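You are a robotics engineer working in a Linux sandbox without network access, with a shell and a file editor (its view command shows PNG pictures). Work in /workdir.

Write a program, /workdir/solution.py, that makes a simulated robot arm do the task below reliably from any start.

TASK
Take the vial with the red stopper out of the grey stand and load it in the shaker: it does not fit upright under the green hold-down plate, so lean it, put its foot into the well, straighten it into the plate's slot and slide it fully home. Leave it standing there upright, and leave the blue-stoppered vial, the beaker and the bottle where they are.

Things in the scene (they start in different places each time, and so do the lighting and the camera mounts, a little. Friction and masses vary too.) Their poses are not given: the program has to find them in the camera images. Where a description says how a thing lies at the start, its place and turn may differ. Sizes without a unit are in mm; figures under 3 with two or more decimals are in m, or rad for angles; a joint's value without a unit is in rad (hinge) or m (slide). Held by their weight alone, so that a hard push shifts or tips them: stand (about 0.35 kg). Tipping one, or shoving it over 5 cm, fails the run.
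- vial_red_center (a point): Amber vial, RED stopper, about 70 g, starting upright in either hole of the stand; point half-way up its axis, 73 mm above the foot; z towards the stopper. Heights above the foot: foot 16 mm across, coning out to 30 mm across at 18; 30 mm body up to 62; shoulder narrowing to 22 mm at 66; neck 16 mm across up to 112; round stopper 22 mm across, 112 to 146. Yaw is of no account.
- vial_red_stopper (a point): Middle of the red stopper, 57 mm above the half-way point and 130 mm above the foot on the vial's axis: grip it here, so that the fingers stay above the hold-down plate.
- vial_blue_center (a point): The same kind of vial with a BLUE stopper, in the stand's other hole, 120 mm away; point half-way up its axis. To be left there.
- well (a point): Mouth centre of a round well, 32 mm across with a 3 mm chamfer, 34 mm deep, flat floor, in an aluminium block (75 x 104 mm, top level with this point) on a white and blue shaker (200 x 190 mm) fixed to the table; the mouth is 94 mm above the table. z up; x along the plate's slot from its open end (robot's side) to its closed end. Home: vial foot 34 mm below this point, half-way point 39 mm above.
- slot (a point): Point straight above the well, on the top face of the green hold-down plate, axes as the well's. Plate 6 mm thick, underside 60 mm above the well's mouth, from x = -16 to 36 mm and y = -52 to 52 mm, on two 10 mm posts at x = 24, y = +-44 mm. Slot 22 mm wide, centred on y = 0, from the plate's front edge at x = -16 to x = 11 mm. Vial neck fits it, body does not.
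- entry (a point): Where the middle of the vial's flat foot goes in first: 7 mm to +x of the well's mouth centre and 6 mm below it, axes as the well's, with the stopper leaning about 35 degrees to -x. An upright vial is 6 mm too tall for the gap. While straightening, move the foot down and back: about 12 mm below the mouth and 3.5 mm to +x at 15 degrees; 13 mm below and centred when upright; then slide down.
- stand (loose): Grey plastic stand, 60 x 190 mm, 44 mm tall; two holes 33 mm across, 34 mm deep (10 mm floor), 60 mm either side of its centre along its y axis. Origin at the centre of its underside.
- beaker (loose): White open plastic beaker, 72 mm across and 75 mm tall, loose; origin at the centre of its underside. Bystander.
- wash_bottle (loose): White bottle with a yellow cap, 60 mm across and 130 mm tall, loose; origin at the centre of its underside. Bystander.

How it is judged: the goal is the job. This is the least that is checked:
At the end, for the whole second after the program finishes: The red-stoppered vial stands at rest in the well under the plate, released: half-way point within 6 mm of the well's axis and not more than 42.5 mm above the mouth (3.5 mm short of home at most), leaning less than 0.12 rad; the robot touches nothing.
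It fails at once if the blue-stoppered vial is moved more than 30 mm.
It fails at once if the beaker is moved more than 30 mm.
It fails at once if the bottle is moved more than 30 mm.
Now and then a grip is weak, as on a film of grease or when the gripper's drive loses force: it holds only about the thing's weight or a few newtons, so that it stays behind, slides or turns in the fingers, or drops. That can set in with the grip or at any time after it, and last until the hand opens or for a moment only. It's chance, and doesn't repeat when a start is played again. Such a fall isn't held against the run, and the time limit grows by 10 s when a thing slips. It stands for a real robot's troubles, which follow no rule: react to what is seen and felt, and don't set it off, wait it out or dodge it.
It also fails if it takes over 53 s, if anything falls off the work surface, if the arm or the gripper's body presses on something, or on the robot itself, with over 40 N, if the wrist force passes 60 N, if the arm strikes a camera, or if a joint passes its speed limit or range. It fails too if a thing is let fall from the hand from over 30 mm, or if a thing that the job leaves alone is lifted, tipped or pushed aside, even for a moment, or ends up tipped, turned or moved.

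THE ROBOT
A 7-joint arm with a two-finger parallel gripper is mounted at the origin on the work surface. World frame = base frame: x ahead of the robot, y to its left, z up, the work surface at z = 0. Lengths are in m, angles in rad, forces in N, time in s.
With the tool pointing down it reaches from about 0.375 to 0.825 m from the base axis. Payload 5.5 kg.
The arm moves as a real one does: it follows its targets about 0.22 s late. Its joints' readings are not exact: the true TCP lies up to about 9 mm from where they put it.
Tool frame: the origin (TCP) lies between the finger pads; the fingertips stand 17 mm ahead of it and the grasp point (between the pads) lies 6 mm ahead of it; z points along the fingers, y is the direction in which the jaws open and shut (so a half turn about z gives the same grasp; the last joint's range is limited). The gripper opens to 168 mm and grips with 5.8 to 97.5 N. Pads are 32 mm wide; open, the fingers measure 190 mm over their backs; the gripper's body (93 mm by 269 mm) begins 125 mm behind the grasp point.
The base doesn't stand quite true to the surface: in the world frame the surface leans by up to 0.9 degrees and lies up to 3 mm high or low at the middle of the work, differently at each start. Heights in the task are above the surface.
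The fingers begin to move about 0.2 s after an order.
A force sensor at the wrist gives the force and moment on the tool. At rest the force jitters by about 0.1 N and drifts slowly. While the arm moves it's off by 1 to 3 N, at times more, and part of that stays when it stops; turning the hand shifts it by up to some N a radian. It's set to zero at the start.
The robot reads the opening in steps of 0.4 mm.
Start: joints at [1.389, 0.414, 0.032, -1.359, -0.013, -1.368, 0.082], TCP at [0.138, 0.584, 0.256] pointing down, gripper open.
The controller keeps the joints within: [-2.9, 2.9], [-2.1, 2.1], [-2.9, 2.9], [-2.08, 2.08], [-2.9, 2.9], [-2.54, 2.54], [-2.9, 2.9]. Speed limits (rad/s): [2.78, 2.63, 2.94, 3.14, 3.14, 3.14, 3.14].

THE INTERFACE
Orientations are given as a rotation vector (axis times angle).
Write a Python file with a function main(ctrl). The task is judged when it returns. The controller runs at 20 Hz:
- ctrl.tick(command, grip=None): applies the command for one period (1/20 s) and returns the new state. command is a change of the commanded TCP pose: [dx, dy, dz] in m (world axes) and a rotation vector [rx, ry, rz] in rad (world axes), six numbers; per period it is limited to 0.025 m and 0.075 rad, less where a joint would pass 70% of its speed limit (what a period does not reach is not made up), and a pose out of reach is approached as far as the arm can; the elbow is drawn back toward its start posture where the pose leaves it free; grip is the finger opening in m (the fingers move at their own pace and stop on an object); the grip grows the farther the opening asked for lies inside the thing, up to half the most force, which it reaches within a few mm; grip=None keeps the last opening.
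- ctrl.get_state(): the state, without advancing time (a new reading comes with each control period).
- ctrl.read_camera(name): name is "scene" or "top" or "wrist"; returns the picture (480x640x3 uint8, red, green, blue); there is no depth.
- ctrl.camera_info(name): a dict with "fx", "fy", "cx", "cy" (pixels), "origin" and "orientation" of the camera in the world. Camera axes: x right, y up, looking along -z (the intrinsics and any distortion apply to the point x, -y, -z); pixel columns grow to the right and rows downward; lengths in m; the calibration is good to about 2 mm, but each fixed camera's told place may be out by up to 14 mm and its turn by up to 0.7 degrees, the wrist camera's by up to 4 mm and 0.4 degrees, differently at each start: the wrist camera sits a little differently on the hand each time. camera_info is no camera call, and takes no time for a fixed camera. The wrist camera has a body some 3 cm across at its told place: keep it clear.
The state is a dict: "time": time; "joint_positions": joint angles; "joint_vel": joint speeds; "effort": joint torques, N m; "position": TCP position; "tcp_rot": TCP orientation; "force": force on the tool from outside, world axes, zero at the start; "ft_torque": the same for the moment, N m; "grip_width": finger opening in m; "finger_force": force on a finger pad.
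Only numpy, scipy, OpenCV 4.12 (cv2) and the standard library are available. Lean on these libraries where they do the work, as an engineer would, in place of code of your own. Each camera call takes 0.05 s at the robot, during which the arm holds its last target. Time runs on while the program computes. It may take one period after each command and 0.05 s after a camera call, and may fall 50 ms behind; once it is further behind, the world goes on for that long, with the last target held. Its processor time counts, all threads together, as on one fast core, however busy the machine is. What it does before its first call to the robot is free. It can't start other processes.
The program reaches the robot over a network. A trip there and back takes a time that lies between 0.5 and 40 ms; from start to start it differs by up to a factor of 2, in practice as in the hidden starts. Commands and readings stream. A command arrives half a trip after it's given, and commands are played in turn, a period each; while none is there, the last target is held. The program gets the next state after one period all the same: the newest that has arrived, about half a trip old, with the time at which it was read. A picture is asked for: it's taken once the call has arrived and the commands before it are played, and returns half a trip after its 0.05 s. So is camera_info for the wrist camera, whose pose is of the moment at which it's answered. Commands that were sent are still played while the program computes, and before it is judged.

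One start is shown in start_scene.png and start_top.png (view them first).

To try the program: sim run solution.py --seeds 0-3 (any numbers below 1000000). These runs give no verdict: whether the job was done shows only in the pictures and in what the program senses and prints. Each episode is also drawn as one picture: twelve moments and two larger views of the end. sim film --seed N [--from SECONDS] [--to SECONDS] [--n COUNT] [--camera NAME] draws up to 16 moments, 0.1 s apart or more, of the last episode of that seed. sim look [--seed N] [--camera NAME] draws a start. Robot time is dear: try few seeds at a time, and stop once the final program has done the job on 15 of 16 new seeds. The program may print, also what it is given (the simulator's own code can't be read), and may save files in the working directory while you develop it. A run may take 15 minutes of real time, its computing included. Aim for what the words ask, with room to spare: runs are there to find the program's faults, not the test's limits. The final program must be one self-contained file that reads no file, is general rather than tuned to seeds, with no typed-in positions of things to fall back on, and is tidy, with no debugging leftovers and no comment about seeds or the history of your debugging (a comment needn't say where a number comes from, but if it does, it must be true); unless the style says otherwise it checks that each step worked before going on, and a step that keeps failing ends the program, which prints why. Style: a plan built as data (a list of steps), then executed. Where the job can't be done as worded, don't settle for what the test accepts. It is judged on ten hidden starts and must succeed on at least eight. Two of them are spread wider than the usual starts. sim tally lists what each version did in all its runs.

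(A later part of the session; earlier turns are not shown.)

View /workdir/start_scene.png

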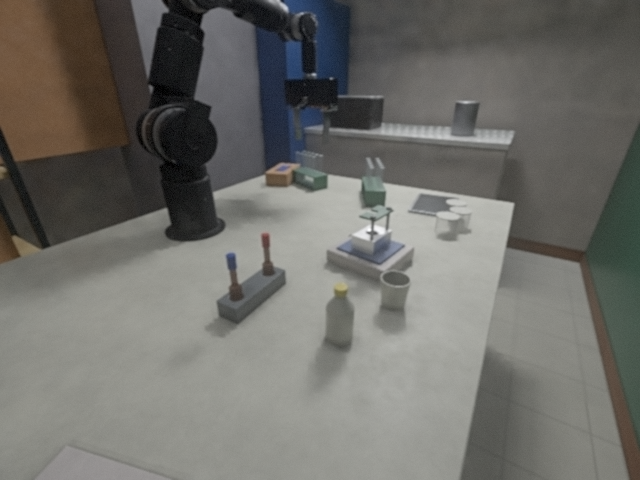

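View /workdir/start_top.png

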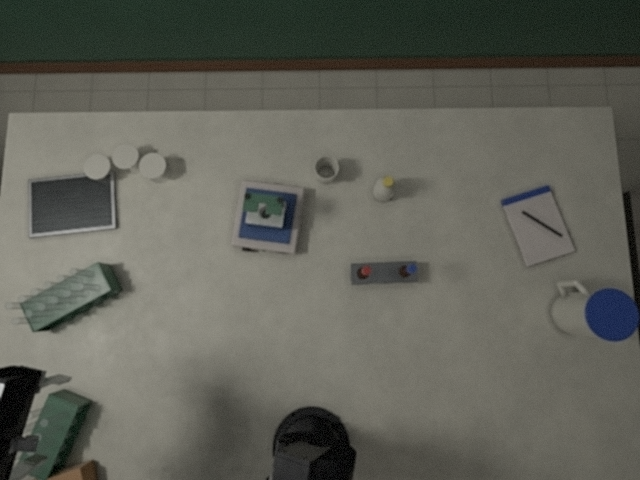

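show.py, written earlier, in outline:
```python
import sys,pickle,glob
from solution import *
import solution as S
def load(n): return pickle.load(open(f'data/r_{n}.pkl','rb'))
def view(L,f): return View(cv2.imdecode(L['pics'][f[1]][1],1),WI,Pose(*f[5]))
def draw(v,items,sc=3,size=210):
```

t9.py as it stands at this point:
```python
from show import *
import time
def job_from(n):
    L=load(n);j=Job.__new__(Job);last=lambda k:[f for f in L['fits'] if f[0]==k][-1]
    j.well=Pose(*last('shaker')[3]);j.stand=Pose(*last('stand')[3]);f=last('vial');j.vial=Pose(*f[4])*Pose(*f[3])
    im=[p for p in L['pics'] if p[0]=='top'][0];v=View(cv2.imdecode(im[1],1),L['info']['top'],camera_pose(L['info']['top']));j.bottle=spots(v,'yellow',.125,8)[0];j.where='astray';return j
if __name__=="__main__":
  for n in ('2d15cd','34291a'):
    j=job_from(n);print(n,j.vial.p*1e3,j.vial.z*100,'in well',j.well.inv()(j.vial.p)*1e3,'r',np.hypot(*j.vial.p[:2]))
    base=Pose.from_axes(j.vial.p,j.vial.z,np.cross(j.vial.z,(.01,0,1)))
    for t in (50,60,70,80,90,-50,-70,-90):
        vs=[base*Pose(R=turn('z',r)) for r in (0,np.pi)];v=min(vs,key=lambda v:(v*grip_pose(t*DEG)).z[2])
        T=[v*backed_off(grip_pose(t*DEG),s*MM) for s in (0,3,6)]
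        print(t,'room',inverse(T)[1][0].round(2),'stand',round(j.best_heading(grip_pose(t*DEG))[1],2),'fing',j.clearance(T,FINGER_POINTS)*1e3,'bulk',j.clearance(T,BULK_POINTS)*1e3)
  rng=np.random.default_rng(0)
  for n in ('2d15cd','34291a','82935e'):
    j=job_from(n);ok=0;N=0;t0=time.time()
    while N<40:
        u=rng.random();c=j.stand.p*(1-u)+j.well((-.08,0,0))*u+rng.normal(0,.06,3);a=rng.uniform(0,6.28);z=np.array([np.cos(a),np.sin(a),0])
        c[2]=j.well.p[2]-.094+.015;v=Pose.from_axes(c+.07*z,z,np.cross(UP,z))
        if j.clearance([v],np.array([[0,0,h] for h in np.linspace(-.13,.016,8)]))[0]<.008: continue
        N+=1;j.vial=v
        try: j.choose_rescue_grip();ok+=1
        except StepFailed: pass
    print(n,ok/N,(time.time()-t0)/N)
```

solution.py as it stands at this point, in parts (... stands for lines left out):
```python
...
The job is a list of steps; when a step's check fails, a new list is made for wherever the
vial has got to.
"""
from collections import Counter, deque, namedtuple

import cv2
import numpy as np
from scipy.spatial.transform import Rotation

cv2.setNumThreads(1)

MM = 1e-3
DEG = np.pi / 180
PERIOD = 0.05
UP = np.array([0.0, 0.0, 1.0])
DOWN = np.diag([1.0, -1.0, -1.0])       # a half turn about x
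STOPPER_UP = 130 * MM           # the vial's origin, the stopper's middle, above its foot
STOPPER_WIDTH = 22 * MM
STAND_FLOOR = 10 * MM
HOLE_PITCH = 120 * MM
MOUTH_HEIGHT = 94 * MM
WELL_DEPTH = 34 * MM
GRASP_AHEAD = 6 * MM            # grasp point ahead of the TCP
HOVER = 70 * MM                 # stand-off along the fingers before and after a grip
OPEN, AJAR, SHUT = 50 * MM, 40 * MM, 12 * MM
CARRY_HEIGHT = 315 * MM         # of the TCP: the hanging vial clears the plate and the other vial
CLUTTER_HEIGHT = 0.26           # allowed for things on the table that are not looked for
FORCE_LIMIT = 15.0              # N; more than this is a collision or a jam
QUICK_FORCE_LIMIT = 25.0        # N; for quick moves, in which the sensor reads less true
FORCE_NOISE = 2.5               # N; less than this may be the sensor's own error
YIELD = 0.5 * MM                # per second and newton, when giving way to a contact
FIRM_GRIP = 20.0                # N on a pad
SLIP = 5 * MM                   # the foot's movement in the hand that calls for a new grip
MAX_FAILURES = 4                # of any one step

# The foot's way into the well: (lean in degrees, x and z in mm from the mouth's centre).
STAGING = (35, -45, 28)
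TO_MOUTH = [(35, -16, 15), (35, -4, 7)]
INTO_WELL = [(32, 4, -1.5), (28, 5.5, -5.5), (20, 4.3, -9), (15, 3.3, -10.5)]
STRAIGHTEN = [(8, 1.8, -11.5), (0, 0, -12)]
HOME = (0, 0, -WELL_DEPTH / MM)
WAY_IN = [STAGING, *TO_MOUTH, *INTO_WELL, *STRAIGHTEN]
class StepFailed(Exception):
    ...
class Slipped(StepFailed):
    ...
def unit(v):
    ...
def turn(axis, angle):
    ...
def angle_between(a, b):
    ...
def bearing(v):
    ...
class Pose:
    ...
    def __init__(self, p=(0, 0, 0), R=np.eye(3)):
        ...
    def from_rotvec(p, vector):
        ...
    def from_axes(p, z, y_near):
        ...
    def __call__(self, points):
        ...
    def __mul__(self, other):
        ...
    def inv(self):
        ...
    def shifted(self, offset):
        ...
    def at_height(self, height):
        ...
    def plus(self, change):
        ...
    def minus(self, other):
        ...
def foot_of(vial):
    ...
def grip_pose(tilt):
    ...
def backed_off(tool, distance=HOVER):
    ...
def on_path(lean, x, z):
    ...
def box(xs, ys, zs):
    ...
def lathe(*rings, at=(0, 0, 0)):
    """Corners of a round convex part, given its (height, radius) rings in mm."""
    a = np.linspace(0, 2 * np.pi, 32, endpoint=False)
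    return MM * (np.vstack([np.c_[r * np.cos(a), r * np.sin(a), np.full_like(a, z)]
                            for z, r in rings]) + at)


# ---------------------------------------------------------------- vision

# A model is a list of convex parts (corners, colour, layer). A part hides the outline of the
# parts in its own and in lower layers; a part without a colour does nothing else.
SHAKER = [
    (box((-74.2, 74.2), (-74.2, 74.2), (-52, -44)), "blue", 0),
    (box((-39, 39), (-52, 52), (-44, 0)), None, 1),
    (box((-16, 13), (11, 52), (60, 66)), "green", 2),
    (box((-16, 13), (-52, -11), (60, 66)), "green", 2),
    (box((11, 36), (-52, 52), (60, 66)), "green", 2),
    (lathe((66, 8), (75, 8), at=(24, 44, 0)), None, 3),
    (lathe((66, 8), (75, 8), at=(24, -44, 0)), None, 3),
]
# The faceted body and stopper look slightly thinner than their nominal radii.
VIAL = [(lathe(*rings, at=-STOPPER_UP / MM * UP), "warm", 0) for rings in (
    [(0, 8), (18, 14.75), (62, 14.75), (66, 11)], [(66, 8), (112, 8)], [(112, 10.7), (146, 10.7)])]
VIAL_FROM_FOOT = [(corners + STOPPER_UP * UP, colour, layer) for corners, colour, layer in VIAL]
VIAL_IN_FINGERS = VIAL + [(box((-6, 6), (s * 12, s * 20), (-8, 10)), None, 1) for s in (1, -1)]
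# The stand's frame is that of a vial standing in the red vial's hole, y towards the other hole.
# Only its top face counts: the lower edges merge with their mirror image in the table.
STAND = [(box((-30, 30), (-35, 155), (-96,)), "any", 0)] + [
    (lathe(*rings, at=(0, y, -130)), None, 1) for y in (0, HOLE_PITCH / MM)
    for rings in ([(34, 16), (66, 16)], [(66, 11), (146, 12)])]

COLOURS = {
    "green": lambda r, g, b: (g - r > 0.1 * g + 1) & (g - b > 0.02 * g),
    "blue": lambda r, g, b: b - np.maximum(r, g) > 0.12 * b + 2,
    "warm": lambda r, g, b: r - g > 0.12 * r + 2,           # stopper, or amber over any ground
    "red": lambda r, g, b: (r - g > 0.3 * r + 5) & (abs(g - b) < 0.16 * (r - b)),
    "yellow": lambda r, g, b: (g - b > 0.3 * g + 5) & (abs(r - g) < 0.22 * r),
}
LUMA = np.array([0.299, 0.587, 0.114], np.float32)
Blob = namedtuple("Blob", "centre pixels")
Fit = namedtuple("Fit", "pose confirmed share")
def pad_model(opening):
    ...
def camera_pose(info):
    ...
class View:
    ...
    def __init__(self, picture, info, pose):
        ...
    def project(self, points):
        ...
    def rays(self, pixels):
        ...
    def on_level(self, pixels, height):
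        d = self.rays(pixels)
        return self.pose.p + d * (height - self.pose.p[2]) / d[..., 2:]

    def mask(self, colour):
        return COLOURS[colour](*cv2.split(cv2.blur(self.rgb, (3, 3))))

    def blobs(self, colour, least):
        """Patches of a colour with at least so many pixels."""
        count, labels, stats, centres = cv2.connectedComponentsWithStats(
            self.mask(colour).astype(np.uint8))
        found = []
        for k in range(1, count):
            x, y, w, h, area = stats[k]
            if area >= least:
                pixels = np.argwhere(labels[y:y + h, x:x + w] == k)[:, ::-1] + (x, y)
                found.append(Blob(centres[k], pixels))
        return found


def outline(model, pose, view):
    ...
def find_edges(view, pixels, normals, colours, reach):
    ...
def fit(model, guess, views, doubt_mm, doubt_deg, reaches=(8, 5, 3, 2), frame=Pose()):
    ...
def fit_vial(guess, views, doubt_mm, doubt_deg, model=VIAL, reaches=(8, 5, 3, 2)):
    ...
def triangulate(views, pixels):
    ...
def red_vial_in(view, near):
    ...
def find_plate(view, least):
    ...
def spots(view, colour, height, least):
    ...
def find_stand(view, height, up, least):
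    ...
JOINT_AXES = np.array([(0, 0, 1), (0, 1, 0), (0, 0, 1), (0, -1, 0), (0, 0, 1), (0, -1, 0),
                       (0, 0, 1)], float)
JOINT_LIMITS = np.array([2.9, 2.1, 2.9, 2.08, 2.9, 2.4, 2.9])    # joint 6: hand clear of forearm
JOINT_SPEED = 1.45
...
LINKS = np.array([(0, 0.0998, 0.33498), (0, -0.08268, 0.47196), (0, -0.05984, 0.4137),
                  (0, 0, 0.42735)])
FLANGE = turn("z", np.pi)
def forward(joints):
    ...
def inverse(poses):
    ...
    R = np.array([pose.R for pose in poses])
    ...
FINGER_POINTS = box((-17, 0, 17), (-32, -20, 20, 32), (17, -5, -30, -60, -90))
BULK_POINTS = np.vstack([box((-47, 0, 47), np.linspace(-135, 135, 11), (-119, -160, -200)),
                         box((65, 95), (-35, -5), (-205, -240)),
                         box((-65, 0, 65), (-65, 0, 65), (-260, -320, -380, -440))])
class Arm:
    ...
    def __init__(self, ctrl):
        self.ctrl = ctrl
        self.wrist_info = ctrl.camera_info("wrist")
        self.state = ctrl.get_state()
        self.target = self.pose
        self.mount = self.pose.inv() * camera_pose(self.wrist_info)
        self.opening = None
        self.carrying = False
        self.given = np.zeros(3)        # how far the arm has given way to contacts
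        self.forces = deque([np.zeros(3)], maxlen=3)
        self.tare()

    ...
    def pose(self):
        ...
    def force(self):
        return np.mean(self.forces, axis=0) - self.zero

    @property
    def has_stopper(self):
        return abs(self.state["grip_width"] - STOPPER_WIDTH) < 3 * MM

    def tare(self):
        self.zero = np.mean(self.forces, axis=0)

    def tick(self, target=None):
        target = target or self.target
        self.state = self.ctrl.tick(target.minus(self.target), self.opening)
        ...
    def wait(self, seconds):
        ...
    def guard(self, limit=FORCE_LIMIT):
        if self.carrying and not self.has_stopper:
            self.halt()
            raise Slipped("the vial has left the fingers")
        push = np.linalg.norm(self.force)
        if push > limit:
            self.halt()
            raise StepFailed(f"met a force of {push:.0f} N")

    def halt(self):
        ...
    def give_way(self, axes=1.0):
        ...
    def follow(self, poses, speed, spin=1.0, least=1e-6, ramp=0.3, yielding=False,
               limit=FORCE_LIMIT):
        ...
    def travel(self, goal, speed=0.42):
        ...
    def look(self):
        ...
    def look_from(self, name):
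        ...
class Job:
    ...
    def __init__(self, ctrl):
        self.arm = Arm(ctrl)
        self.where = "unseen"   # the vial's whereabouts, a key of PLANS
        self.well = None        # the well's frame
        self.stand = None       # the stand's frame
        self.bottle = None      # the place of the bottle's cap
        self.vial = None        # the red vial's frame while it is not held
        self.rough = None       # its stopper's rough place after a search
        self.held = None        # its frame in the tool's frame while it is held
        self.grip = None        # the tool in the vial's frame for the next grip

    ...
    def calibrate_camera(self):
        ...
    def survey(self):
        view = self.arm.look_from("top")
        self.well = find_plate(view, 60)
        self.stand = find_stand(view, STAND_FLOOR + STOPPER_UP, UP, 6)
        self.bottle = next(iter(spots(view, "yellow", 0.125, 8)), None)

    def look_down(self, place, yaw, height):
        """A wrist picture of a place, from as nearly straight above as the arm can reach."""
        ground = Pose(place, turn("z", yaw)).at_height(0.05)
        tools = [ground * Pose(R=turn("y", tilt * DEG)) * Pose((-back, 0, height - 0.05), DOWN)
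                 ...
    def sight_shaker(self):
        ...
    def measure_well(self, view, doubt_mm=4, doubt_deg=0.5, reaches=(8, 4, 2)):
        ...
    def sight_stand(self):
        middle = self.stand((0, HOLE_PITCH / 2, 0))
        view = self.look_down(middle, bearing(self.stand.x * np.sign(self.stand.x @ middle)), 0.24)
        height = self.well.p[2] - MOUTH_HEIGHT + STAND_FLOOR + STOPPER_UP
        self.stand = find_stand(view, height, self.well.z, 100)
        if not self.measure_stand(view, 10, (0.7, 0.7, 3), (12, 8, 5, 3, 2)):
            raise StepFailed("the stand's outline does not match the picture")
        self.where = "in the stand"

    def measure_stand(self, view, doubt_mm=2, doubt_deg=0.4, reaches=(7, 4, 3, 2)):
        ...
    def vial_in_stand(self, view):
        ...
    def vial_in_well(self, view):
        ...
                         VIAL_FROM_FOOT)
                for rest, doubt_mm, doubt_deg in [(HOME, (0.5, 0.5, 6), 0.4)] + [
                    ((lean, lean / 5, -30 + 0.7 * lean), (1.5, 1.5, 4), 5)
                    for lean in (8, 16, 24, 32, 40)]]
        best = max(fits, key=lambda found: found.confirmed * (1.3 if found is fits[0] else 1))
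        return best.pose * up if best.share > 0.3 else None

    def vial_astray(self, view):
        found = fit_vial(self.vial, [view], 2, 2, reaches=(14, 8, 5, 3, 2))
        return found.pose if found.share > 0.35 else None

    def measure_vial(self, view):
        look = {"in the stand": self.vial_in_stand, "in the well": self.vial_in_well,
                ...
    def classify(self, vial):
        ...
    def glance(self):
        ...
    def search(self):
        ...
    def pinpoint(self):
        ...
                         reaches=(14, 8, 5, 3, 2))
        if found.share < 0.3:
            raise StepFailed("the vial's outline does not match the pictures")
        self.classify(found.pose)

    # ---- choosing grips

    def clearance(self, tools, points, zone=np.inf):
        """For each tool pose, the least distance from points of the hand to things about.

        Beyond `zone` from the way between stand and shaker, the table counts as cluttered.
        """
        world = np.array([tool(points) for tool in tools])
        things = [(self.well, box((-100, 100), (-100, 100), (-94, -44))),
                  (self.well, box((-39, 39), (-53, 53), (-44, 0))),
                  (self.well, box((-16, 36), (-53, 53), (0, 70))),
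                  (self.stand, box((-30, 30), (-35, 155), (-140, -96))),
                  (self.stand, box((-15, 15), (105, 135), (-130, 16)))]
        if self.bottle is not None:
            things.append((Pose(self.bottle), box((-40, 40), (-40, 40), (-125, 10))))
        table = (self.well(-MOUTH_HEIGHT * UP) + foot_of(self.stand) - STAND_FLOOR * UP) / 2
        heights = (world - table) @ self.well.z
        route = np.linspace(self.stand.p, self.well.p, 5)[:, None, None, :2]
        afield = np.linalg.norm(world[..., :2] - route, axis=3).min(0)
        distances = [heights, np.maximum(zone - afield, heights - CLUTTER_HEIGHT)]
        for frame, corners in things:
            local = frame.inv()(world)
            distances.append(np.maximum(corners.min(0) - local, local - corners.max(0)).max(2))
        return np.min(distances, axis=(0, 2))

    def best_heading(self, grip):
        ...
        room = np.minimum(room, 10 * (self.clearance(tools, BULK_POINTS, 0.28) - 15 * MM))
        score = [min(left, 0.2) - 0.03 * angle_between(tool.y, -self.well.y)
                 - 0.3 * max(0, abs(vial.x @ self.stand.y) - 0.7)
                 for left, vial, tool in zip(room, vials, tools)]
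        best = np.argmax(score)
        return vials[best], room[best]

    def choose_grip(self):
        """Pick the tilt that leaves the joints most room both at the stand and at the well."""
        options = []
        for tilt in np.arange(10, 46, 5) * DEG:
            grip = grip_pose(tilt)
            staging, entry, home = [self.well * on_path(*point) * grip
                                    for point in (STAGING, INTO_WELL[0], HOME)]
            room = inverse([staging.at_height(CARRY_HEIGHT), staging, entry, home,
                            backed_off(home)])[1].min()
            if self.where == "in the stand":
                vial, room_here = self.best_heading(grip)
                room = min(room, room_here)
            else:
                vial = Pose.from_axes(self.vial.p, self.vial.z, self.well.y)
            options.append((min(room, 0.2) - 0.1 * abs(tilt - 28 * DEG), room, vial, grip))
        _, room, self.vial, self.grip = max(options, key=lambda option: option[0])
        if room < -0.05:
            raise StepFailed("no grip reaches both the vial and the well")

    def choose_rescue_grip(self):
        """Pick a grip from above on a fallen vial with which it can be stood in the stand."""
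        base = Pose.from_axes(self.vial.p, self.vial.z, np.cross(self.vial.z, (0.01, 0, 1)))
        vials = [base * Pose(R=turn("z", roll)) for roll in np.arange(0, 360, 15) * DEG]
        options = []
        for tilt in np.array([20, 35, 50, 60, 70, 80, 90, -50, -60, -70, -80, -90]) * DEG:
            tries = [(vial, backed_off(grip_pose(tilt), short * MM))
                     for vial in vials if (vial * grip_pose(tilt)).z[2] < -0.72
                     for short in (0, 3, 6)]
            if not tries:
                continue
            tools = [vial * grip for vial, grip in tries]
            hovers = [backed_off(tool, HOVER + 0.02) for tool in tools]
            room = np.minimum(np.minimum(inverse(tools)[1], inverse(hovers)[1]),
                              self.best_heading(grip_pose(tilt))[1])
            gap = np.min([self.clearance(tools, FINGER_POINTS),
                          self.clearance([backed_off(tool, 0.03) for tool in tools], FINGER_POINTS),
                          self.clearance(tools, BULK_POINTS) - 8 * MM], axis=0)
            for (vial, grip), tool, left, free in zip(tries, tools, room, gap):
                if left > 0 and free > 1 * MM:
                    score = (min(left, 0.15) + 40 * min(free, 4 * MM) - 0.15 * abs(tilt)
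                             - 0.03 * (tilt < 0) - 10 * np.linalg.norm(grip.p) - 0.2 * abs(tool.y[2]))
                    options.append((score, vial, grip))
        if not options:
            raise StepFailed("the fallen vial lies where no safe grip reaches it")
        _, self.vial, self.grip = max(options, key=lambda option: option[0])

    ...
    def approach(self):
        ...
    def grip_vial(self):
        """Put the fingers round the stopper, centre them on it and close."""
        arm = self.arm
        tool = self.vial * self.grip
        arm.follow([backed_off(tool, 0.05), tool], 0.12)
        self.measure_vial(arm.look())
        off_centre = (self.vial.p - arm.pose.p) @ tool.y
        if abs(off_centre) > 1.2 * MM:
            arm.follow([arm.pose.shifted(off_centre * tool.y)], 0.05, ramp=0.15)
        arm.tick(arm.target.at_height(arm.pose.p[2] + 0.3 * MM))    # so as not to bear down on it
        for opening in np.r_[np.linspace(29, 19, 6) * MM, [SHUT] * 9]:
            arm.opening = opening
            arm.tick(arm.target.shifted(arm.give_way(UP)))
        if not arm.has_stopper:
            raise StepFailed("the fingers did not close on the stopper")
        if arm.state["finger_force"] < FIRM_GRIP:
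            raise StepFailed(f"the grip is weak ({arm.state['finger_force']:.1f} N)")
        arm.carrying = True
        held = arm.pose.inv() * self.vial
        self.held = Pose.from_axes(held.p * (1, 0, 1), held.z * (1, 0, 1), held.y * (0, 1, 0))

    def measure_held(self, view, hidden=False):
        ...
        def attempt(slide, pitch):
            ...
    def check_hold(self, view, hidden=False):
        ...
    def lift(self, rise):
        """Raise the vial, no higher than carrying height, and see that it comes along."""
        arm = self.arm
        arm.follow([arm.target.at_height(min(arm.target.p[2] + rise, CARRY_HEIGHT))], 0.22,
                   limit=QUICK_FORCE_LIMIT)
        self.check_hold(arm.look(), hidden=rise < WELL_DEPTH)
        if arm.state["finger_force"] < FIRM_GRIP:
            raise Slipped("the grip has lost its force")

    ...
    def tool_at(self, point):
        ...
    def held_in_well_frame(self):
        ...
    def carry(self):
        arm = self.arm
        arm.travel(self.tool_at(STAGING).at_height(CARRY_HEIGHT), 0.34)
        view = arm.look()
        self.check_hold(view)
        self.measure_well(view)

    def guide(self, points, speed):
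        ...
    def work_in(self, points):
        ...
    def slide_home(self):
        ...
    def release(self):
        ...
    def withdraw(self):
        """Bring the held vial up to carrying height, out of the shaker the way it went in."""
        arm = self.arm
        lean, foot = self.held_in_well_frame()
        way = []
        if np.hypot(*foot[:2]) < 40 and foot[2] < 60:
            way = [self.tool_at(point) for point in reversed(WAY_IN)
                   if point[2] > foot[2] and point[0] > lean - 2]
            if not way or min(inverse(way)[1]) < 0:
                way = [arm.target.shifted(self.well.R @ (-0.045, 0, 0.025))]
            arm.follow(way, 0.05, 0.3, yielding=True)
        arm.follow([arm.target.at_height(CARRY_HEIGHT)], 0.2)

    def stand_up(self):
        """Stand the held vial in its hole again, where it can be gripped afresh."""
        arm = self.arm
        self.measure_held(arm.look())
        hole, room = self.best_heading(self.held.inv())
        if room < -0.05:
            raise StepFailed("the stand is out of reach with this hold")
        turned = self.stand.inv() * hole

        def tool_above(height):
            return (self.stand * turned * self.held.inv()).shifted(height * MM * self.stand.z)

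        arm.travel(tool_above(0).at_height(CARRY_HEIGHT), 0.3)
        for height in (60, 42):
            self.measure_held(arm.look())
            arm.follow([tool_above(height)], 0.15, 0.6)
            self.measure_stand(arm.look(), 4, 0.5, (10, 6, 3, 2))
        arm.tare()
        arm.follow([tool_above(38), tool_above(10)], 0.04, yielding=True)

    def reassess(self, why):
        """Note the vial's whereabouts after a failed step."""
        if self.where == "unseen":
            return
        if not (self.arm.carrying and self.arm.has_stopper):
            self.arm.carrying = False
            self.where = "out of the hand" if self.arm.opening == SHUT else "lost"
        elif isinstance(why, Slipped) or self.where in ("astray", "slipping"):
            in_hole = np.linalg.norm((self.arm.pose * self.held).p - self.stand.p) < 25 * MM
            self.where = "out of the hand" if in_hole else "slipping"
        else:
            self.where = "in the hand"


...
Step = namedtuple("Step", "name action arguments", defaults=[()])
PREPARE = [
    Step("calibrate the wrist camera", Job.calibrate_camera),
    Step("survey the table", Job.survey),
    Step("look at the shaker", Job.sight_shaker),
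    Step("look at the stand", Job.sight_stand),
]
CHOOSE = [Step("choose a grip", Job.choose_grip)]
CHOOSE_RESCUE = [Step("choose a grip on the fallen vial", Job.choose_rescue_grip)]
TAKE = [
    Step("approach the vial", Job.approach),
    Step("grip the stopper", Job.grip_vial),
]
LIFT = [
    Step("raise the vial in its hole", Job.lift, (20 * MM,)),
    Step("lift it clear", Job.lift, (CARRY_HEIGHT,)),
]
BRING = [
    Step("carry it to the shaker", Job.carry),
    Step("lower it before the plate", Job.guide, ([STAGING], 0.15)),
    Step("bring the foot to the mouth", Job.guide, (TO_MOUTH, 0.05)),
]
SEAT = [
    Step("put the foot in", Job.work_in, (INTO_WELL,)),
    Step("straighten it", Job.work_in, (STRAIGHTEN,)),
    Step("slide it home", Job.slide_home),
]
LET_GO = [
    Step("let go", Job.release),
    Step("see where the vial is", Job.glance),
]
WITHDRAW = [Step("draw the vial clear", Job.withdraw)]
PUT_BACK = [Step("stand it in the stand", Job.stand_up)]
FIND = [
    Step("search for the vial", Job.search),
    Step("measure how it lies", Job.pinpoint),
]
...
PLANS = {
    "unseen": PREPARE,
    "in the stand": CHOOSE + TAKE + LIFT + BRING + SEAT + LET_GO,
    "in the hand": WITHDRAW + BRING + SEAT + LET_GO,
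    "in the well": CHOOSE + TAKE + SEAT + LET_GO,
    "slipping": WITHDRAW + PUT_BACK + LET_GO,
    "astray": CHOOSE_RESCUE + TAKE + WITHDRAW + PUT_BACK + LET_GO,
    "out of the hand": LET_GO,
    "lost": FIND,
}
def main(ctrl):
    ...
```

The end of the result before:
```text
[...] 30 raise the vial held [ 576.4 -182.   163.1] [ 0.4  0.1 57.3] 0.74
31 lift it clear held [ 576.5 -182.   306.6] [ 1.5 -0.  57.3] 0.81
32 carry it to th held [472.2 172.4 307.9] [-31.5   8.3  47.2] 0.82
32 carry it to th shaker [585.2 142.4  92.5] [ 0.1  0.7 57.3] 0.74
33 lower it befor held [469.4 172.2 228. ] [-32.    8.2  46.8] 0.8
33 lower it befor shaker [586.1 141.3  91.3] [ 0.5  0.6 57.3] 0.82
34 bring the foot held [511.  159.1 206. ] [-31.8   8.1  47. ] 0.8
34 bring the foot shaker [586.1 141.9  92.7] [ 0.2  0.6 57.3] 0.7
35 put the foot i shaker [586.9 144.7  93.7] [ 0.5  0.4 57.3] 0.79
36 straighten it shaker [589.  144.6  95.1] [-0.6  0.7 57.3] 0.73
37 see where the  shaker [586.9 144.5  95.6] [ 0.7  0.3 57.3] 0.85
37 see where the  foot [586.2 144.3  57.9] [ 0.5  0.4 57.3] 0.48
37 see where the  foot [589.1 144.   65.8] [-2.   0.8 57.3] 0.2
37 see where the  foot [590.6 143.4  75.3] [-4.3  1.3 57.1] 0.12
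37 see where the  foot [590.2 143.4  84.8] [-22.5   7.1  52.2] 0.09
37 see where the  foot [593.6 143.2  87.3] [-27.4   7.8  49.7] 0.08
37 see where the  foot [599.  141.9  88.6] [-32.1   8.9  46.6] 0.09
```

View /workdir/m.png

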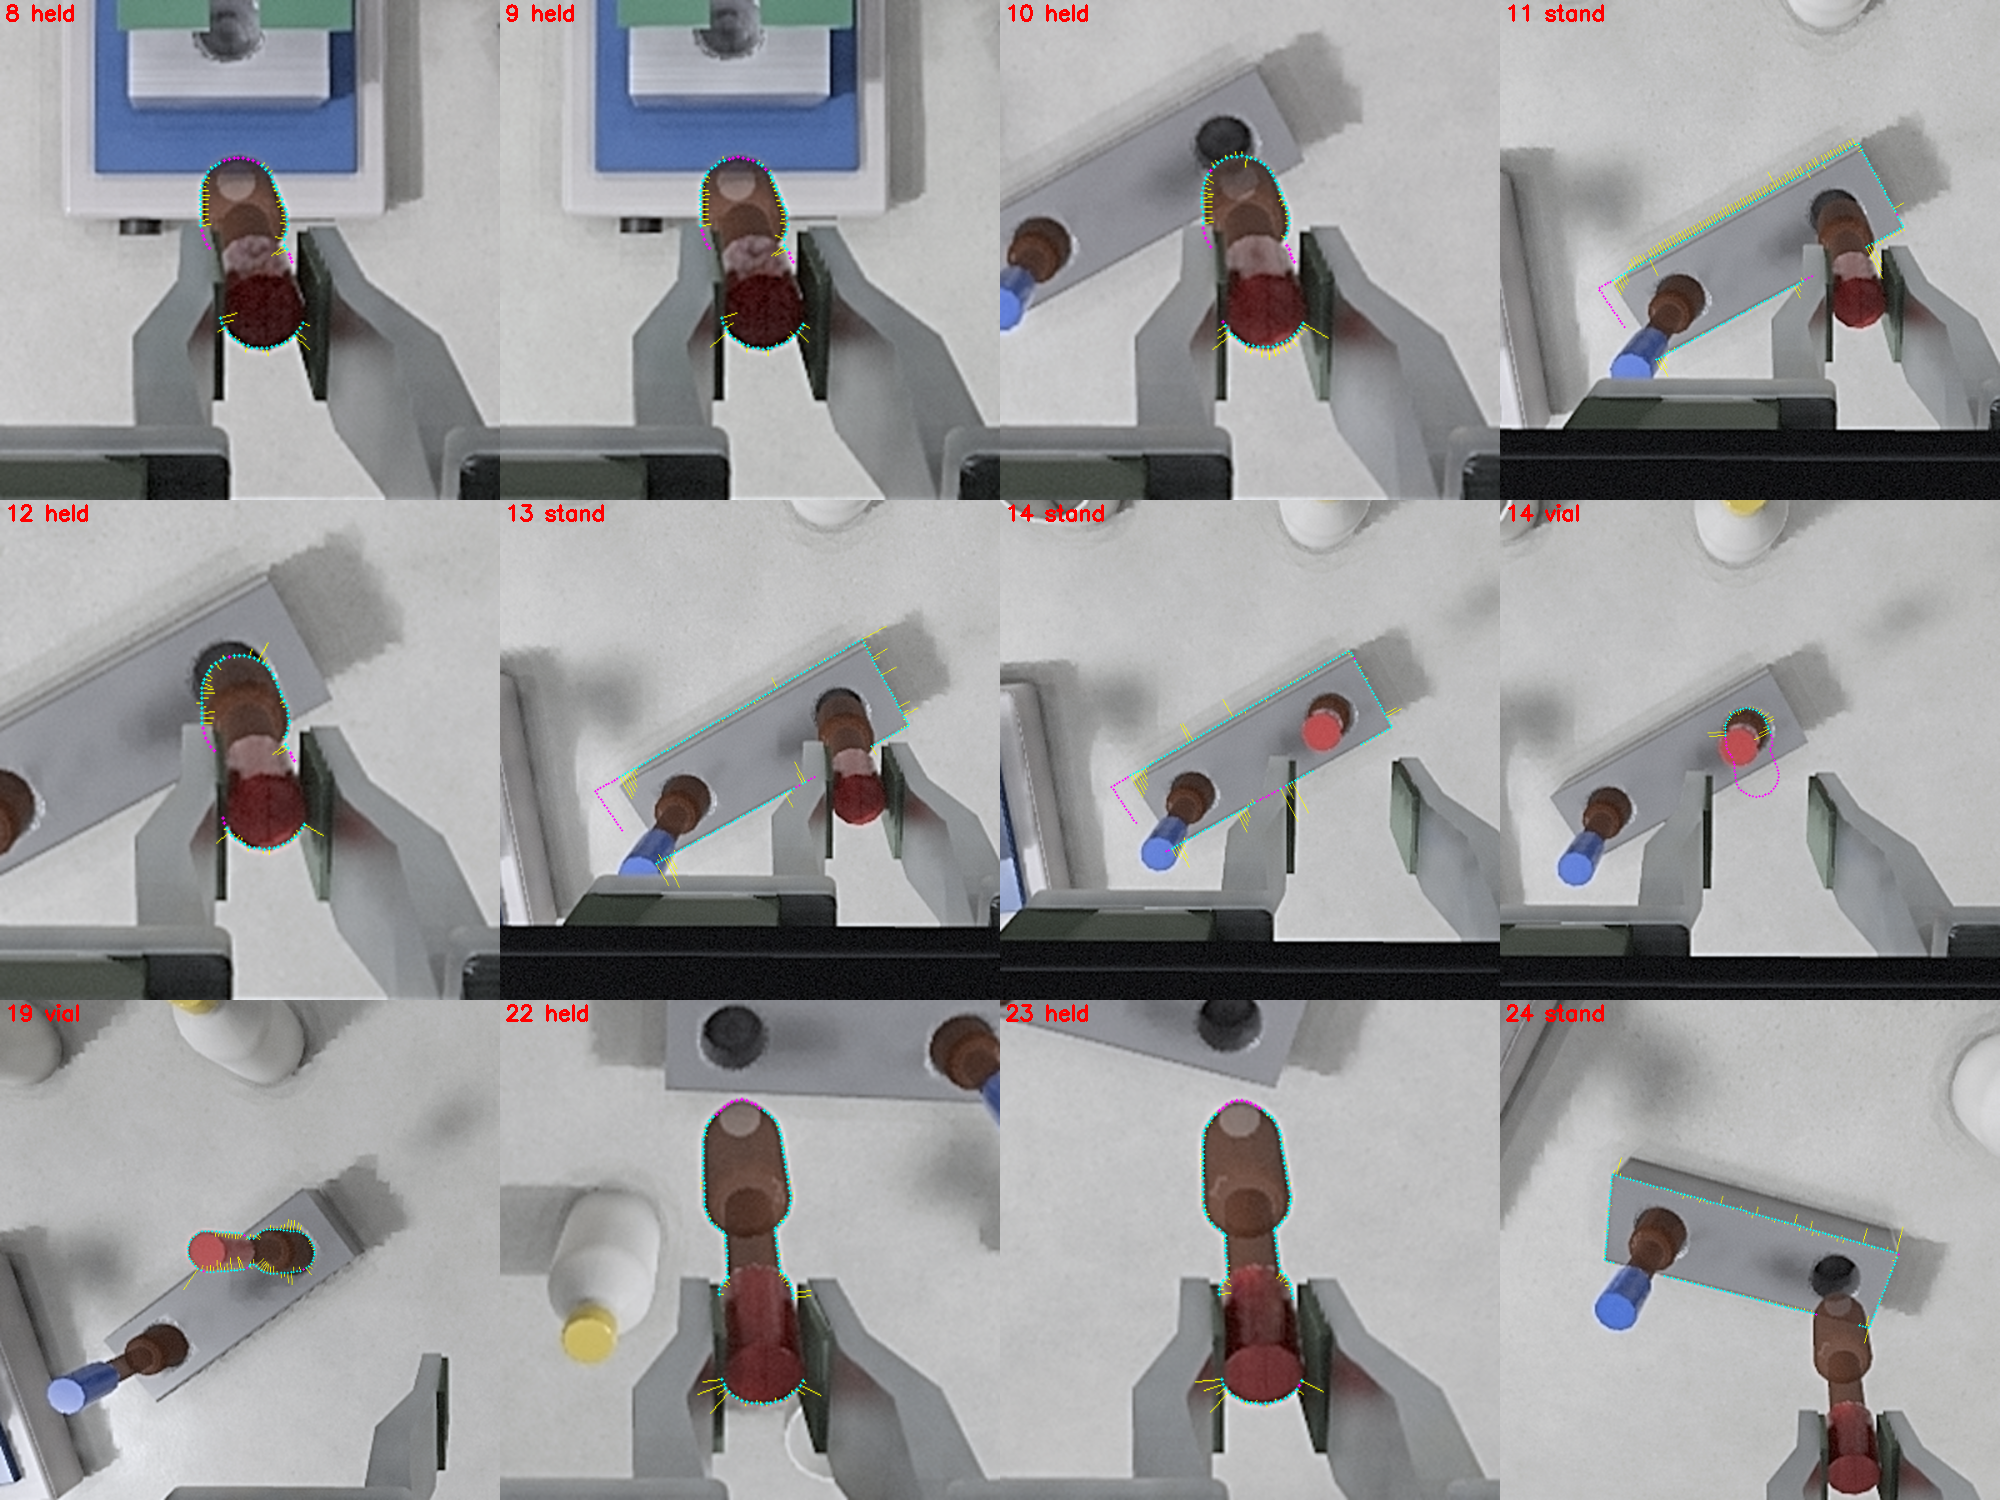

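```bash
cd /workdir; python3 - <<'E'
s=open('solution.py').read()
def rep(a,b):
    global s
    assert s.count(a)==1,(a,s.count(a)); s=s.replace(a,b)
rep('''    for rings in ([(34, 16), (66, 16)], [(66, 11), (146, 12)])]
''','''    for rings in ([(34, 16), (66, 16)], [(66, 11), (146, 12)])]
STAND_BLOCK = box((-30, 30), (-35, 155), (-140, -96))
STAND_SKYLINE = STAND + [(STAND_BLOCK, None, 1)]        # only edges with no side face beyond
''')
rep("(self.stand, box((-30, 30), (-35, 155), (-140, -96)))","(self.stand, STAND_BLOCK)")
a=s.index("        self.stand = find_stand(view, height");b=s.index("    def vial_astray(")
s=s[:a]+'''        guess = find_stand(view, height, self.well.z, 100)
        found = fit(STAND, guess, [view], (10, 10, 5), (0.4, 0.4, 3), (12, 8, 5, 3, 2))
        if found.share < 0.5 or abs(found.pose.p[2] - height) > 20 * MM:
            raise StepFailed("the stand's outline does not match the picture")
        self.stand = self.stand_from_above = found.pose
        self.where = "in the stand"

    def measure_stand(self, view):
        """Place the stand in a slanting view. It may have been nudged, but not raised or tipped."""
        first = self.stand_from_above
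        guess = Pose.from_axes(self.stand.at_height(first.p[2]).p, first.z, self.stand.y)
        level = fit(STAND_SKYLINE, guess, [view], (3, 3, 0.01), (0.01, 0.01, 1), (8, 5, 3))
        free = fit(STAND, level.pose, [view], 1.5, 0.3, (2, 2))
        if free.share > 0.5 and abs(free.pose.p[2] - first.p[2]) < 5 * MM:
            self.stand = free.pose
        elif level.share > 0.5:
            self.stand = level.pose

    @staticmethod
    def vial_in_hole(view, upright, doubt_mm, leaning):
        """The vial if the view shows it upright, or else near one of the leaning poses."""
        down = Pose(-STOPPER_UP * UP)
        fits = [fit_vial(upright * down, [view], doubt_mm, 0.4, VIAL_FROM_FOOT)]
        if fits[0].share < 0.65:
            fits += [fit_vial(pose * down, [view], (1.5, 1.5, 2), 5, VIAL_FROM_FOOT)
                     for pose in leaning]
        best = max(fits, key=lambda found: found.share + 0.12 * (found is fits[0]))
        return best.pose * down.inv() if best.share > 0.3 else None

    def vial_in_stand(self, view):
        self.measure_stand(view)
        leaning = [self.stand * Pose(-STOPPER_UP * UP, turn("z", side * DEG)) * on_path(7, 3, 0)
                   for side in (0, 90, 180, 270)]
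        return self.vial_in_hole(view, self.stand, (2, 2, 0.1), leaning)

    def vial_in_well(self, view):
        self.measure_well(view)
        leaning = [self.well * on_path(lean, lean / 5, -30 + 0.7 * lean) for lean in range(8, 41, 8)]
        return self.vial_in_hole(view, self.well * on_path(*HOME), (0.5, 0.5, 3), leaning)

'''+s[b:]
rep("        self.bottle = None      #","        self.stand_from_above = None    # the same as first measured, looking straight down\n        self.clutter = None     # a tree of the places of all other things on the table\n        self.bottle = None      #")
rep('''        self.bottle = next(iter(spots(view, "yellow", 0.125, 8)), None)
''','''        self.bottle = next(iter(spots(view, "yellow", 0.125, 8)), None)
        marks = view.on_level(view.edge_pixels(), 0.04)[:, :2]
        other = ((np.linalg.norm(marks - self.well.p[:2], axis=1) > 0.19)
                 & (np.linalg.norm(marks - self.stand((0, HOLE_PITCH / 2, 0))[:2], axis=1) > 0.15))
        self.clutter = cKDTree(marks[other])
''')
rep("from scipy.spatial.transform","from scipy.spatial import cKDTree\nfrom scipy.spatial.transform")
rep('''    def blobs(self''','''    def edge_pixels(self):
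        light = cv2.GaussianBlur(self.rgb @ LUMA, (0, 0), 1.2)
        grey = np.clip(light * 128 / np.median(light), 0, 255).astype(np.uint8)
        return np.argwhere(cv2.Canny(grey, 25, 50))[::2, ::-1]

    def blobs(self''')
a=s.index("    def clearance(");b=s.index("    def choose_grip(")
s=s[:a]+'''    def clearance(self, tools, points):
        """For each tool pose, the least distance from points of the hand to the known things."""
        world = np.array([tool(points) for tool in tools])
        things = [(self.well, box((-100, 100), (-95, 95), (-94, -44))),
                  (self.well, box((-39, 39), (-53, 53), (-44, 0))),
                  (self.well, box((-16, 36), (-53, 53), (0, 70))),
                  (self.stand, STAND_BLOCK),
                  (self.stand, box((-15, 15), (105, 135), (-130, 16)))]
        if self.bottle is not None:
            things.append((Pose(self.bottle), box((-40, 40), (-40, 40), (-125, 10))))
        table = (self.well(-MOUTH_HEIGHT * UP) + foot_of(self.stand) - STAND_FLOOR * UP) / 2
        distances = [(world - table) @ self.well.z]
        for frame, corners in things:
            local = frame.inv()(world)
            distances.append(np.maximum(corners.min(0) - local, local - corners.max(0)).max(2))
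        return np.min(distances, axis=(0, 2))

    def bulk_clearance(self, tools):
        """The same for the hand's bulk, which must keep off the unknown things as well."""
        world = np.array([tool(BULK_POINTS) for tool in tools])
        gaps = world[..., 2] - CLUTTER_HEIGHT
        low = gaps < 0
        gaps[low] = self.clutter.query(world[low][:, :2], distance_upper_bound=0.1)[0] - 0.03
        return np.minimum(self.clearance(tools, BULK_POINTS), np.where(low, gaps, np.inf).min(1))

    def best_heading(self, grip, jaws):
        """The vial in its hole, turned so that this grip suits the arm best, and the room left.

        Headings with the jaws near the given direction and both vials in view are preferred.
        """
        vials = [self.stand * Pose(R=turn("z", yaw)) for yaw in np.arange(0, 360, 10) * DEG]
        tools = [vial * grip for vial in vials]
        room = np.min([inverse(poses)[1] for poses in (
            tools, [backed_off(tool) for tool in tools],
            [tool.at_height(CARRY_HEIGHT) for tool in tools])], axis=0)
        room = np.minimum(room, 10 * (self.bulk_clearance(tools) - 12 * MM))
        score = [min(left, 0.2) - 0.03 * angle_between(tool.y, jaws) - (left < 0)
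                 - 0.3 * max(0, abs(vial.x @ self.stand.y) - 0.7)
                 for left, vial, tool in zip(room, vials, tools)]
        best = np.argmax(score)
        return vials[best], room[best]

'''+s[b:]
rep("self.best_heading(grip)\n","self.best_heading(grip, -self.well.y)\n")
rep("self.best_heading(grip_pose(tilt))[1]","self.best_heading(grip_pose(tilt), tools[0].y)[1]")
rep("self.clearance(tools, BULK_POINTS) - 8 * MM","self.bulk_clearance(tools) - 8 * MM")
rep("if left > 0 and free > 1 * MM:","if left > -0.02 and free > 0.5 * MM:")
rep("CLUTTER_HEIGHT = 0.26           # allowed for things on the table that are not looked for","CLUTTER_HEIGHT = 180 * MM       # allowed for things on the table that are not told apart")
rep("FIRM_GRIP = 20.0                # N on a pad","FIRM_GRIP = 40.0                # N on a pad; a sound grip gives half of 97.5 N")
rep("SLIP = 5 * MM ","SLIP = 7 * MM ")
rep('''        self.carrying = False
        self.given''','''        self.carrying = False
        self.wary = False               # stop as soon as the grip weakens
        self.given''')
rep('''    def tare(self):''','''    @property
    def grips_firmly(self):
        return self.state["finger_force"] > FIRM_GRIP

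    def tare(self):''')
rep('''        push = np.linalg.norm(self.force)
        if push >''','''        if self.carrying and self.wary and not self.grips_firmly:
            self.halt()
            raise (StepFailed if self.grips_firmly else Slipped)("the grip weakened")
        push = np.linalg.norm(self.force)
        if push >''')
rep('''        if arm.state["finger_force"] < FIRM_GRIP:
            raise StepFailed(f"the grip''','''        if not arm.grips_firmly:
            raise StepFailed(f"the grip''')
rep('''        if arm.state["finger_force"] < FIRM_GRIP:
            raise Slipped("the grip has lost its force")
''','')
rep('''        arm.follow([arm.target.at_height(min(arm''','''        arm.wary = True
        arm.follow([arm.target.at_height(min(arm''')
rep('''CARRY_HEIGHT), 0.34)
''','''CARRY_HEIGHT), 0.34)
        arm.wary = False                # from here the well is nearer than the stand
''')
rep('''        if self.where == "unseen":
            return
''','''        self.arm.wary = False
        if self.where == "unseen":
            return
''')
rep('''        arm.follow([arm.target.at_height(CARRY_HEIGHT)], 0.2)

''','''        if arm.target.p[2] < CARRY_HEIGHT - 10 * MM:
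            arm.follow([arm.target.at_height(CARRY_HEIGHT)], 0.22, limit=QUICK_FORCE_LIMIT)

''')
a=s.index("    def stand_up(");b=s.index("    def reassess(")
s=s[:a]+'''    def stand_up(self):
        """Stand the held vial in its hole again, where it can be gripped afresh."""
        arm = self.arm
        self.measure_held(arm.look())
        hole, room = self.best_heading(self.held.inv(), arm.pose.y)
        if room < -0.05:
            raise StepFailed("the stand is out of reach with this hold")
        turned = self.stand.inv() * hole

        def tool_above(height):
            return (self.stand * turned * self.held.inv()).shifted(height * MM * self.stand.z)

        def measure():
            view = arm.look()
            self.measure_held(view)
            self.measure_stand(view)

        if np.linalg.norm((arm.pose * self.held).p[:2] - hole.p[:2]) > 20 * MM:
            arm.travel(tool_above(0).at_height(CARRY_HEIGHT), 0.34)
            measure()
        arm.follow([tool_above(50)], 0.2, 0.8)
        measure()
        arm.tare()
        arm.follow([tool_above(40), tool_above(6)], 0.04, 0.4, yielding=True)

'''+s[b:]
rep('''        if arm.target.p[2] < CARRY_HEIGHT - 10 * MM:
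''','''        over_hole = np.linalg.norm((arm.pose * self.held).p[:2] - self.stand.p[:2]) < 10 * MM
        if arm.target.p[2] < CARRY_HEIGHT - 10 * MM and not (over_hole and self.where == "slipping"):
''')
open('solution.py','w').write(s)
w=open('wrap.txt').read()
w=w.replace("id(STAND):'stand',","id(STAND):'stand',id(STAND_SKYLINE):'sky',")
open('wrap.txt','w').write(w)
t=open('t9.py').read()
t=t.replace("j.where='astray';","j.where='astray';w,st=j.well,j.stand;j.arm=type('A',(),dict(look_from=lambda s,n:v))();j.survey();j.well,j.stand=w,st;j.topview=v;")
a=t.index("  for n in ('2d15cd','34291a'):");b=t.index("  rng=")
t=t[:a]+t[b:]+"    im=np.clip(j.topview.rgb[...,::-1],0,255).astype(np.uint8);p=j.topview.project(np.c_[j.clutter.data,np.full(len(j.clutter.data),.04)]).round().astype(int);im[p[:,1],p[:,0]]=(0,0,255);O=globals().get('O',[])+[im]\n  sheet(O,2)\n"
open('t9.py','w').write(t.replace("'82935e')","'82935e','2f3dc7')"))
E
python3 t9.py; cat > t10.py <<'E'
from show import *
# replay every logged slanting view of the stand
for fn in sorted(glob.glob('data/r_*.pkl')):
    L=pickle.load(open(fn,'rb'));F=[f for f in L['fits'] if f[0]=='stand']
    if not F: continue
    j=Job.__new__(Job);r=fit(STAND,Pose(*F[0][2]),[view(L,F[0])],(10,10,5),(.4,.4,3),(12,8,5,3,2));j.stand=j.stand_from_above=r.pose;out=[];done=set()
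    for f in F[1:]:
        if f[1] in done: continue
        done.add(f[1]);v=view(L,f)
        if f[7].startswith('stand'): j.measure_stand(v);out.append('S%s'%((j.stand.p-r.pose.p)*1e3).round().astype(int));continue
        vi=j.vial_in_stand(v);out.append('%s%s'%(((j.stand.p-r.pose.p)*1e3).round().astype(int),'-' if vi is None else '(%.1f,%.0f°)'%(np.linalg.norm(vi.p-j.stand.p)*1e3,angle_between(vi.z,j.stand.z)/DEG)))
    print(fn[7:13],round(r.share,2),' '.join(out))
E
python3 t10.py
```

View /workdir/m.png

```text
2d15cd 0.025 0.14673568606376647
34291a 0.075 0.1773060977458954
82935e 0.925 0.17828328609466554
2f3dc7 0.325 0.1557694137096405
0b6f3d 0.94 [5 1 3](0.5,0°) [4 1 4](1.0,0°)
0bd57d 0.92 [ 1 -1  3](1.1,1°) [ 1 -2  2](1.0,1°) [ 1 -1  3](0.8,1°) [ 1 -1  2](0.6,1°) [ 1 -1  2](0.5,1°)
231994 0.93 [-2 -1  0](1.7,0°) [-1 -1  0](0.8,1°)
2383bd 0.97 [-4  0  1](2.3,1°) [-5  0  0](2.9,1°)
2499ac 1.0 [ 2 -1  3](1.1,0°) [ 2 -1  1](0.8,1°)
2d15cd 1.0 [11 10  1](8.4,1°) [11 10  1](9.6,1°)
2f3dc7 0.96 [-1 -1  2](1.9,1°) [ 1 -1  1](1.0,0°) S[1 2 1] S[-1  2  2] [0 2 1](12.1,8°) S[-6 -1  1] S[-5 -1  1] [-6  0  1](3.3,1°) [-5  2  0](2.7,0°) [-5  1  0](3.4,1°)
34291a 0.85 [-4 -2 -2](2.8,1°) [-1 -4  3](0.6,0°)
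47733b 1.0 [0 1 1](1.1,0°) [-1 -1  0](0.6,0°) [-1  0  1](0.3,0°) [-1  0  1](0.5,1°) [-1 -1  0](0.6,0°)
64b924 0.98 [ 0 -1  1](0.4,0°) [-1 -1  1](0.7,0°)
664a28 0.98 [ 0 -1  1](0.1,1°) [-1 -2  1](0.6,1°)
67b21b 0.81 [-1  1  1](2.8,1°) [-2 -1  0](3.4,1°)
6ef29a 0.87 [-3  0  2](2.1,1°) [-3 -1  1](2.1,1°)
7c5fce 1.0 [-2 -4  0](1.1,0°) [-1 -4  0](0.6,0°) [-3 -4  0](2.2,0°) [-3 -4  0](2.1,1°) [-1 -4  1](1.8,0°) [-3 -3  0](2.2,0°) [-3 -4  0](2.6,1°) [-1 -4  1](1.8,0°)
81d194 0.97 [-4  0  0](2.8,1°) [-4  0 -1](3.3,1°)
82935e 0.99 [ 2 -1  2](0.4,0°) [ 2 -1  1](0.3,0°) S[0 2 1] S[1 2 1] [0 2 0](2.2,1°) [1 0 2](1.6,0°) [1 0 1](1.0,1°)
859b4d 0.97 [ 0 -1  2](0.5,0°) [ 1 -1  1](0.2,0°)
9a293d 1.0 [ 1 -1  3](1.6,1°) [ 3 -3  2](0.8,0°)
b98bac 0.87 [-5 -2  0](3.0,1°) [-6 -6  0](0.3,1°)
bcefaf 0.86 [-7 -1  0](1.8,0°) [-4 -2  3](2.6,0°) [-6 -1  3](2.9,0°) [-5 -1  3](2.9,1°) [-8 -1  0](4.0,1°)
bff5f5 0.86 [0 2 1](4.9,0°) [0 2 3](5.1,0°)
c46e9d 0.78 [0 1 2](0.8,0°) [1 0 2](0.1,0°)
cdea7f 1.0 [-2 -4  0](1.2,0°) [-1 -4  0](1.0,0°)
dd266b 1.0 [11 10  1](8.4,1°) [11 10  1](8.9,1°)
```

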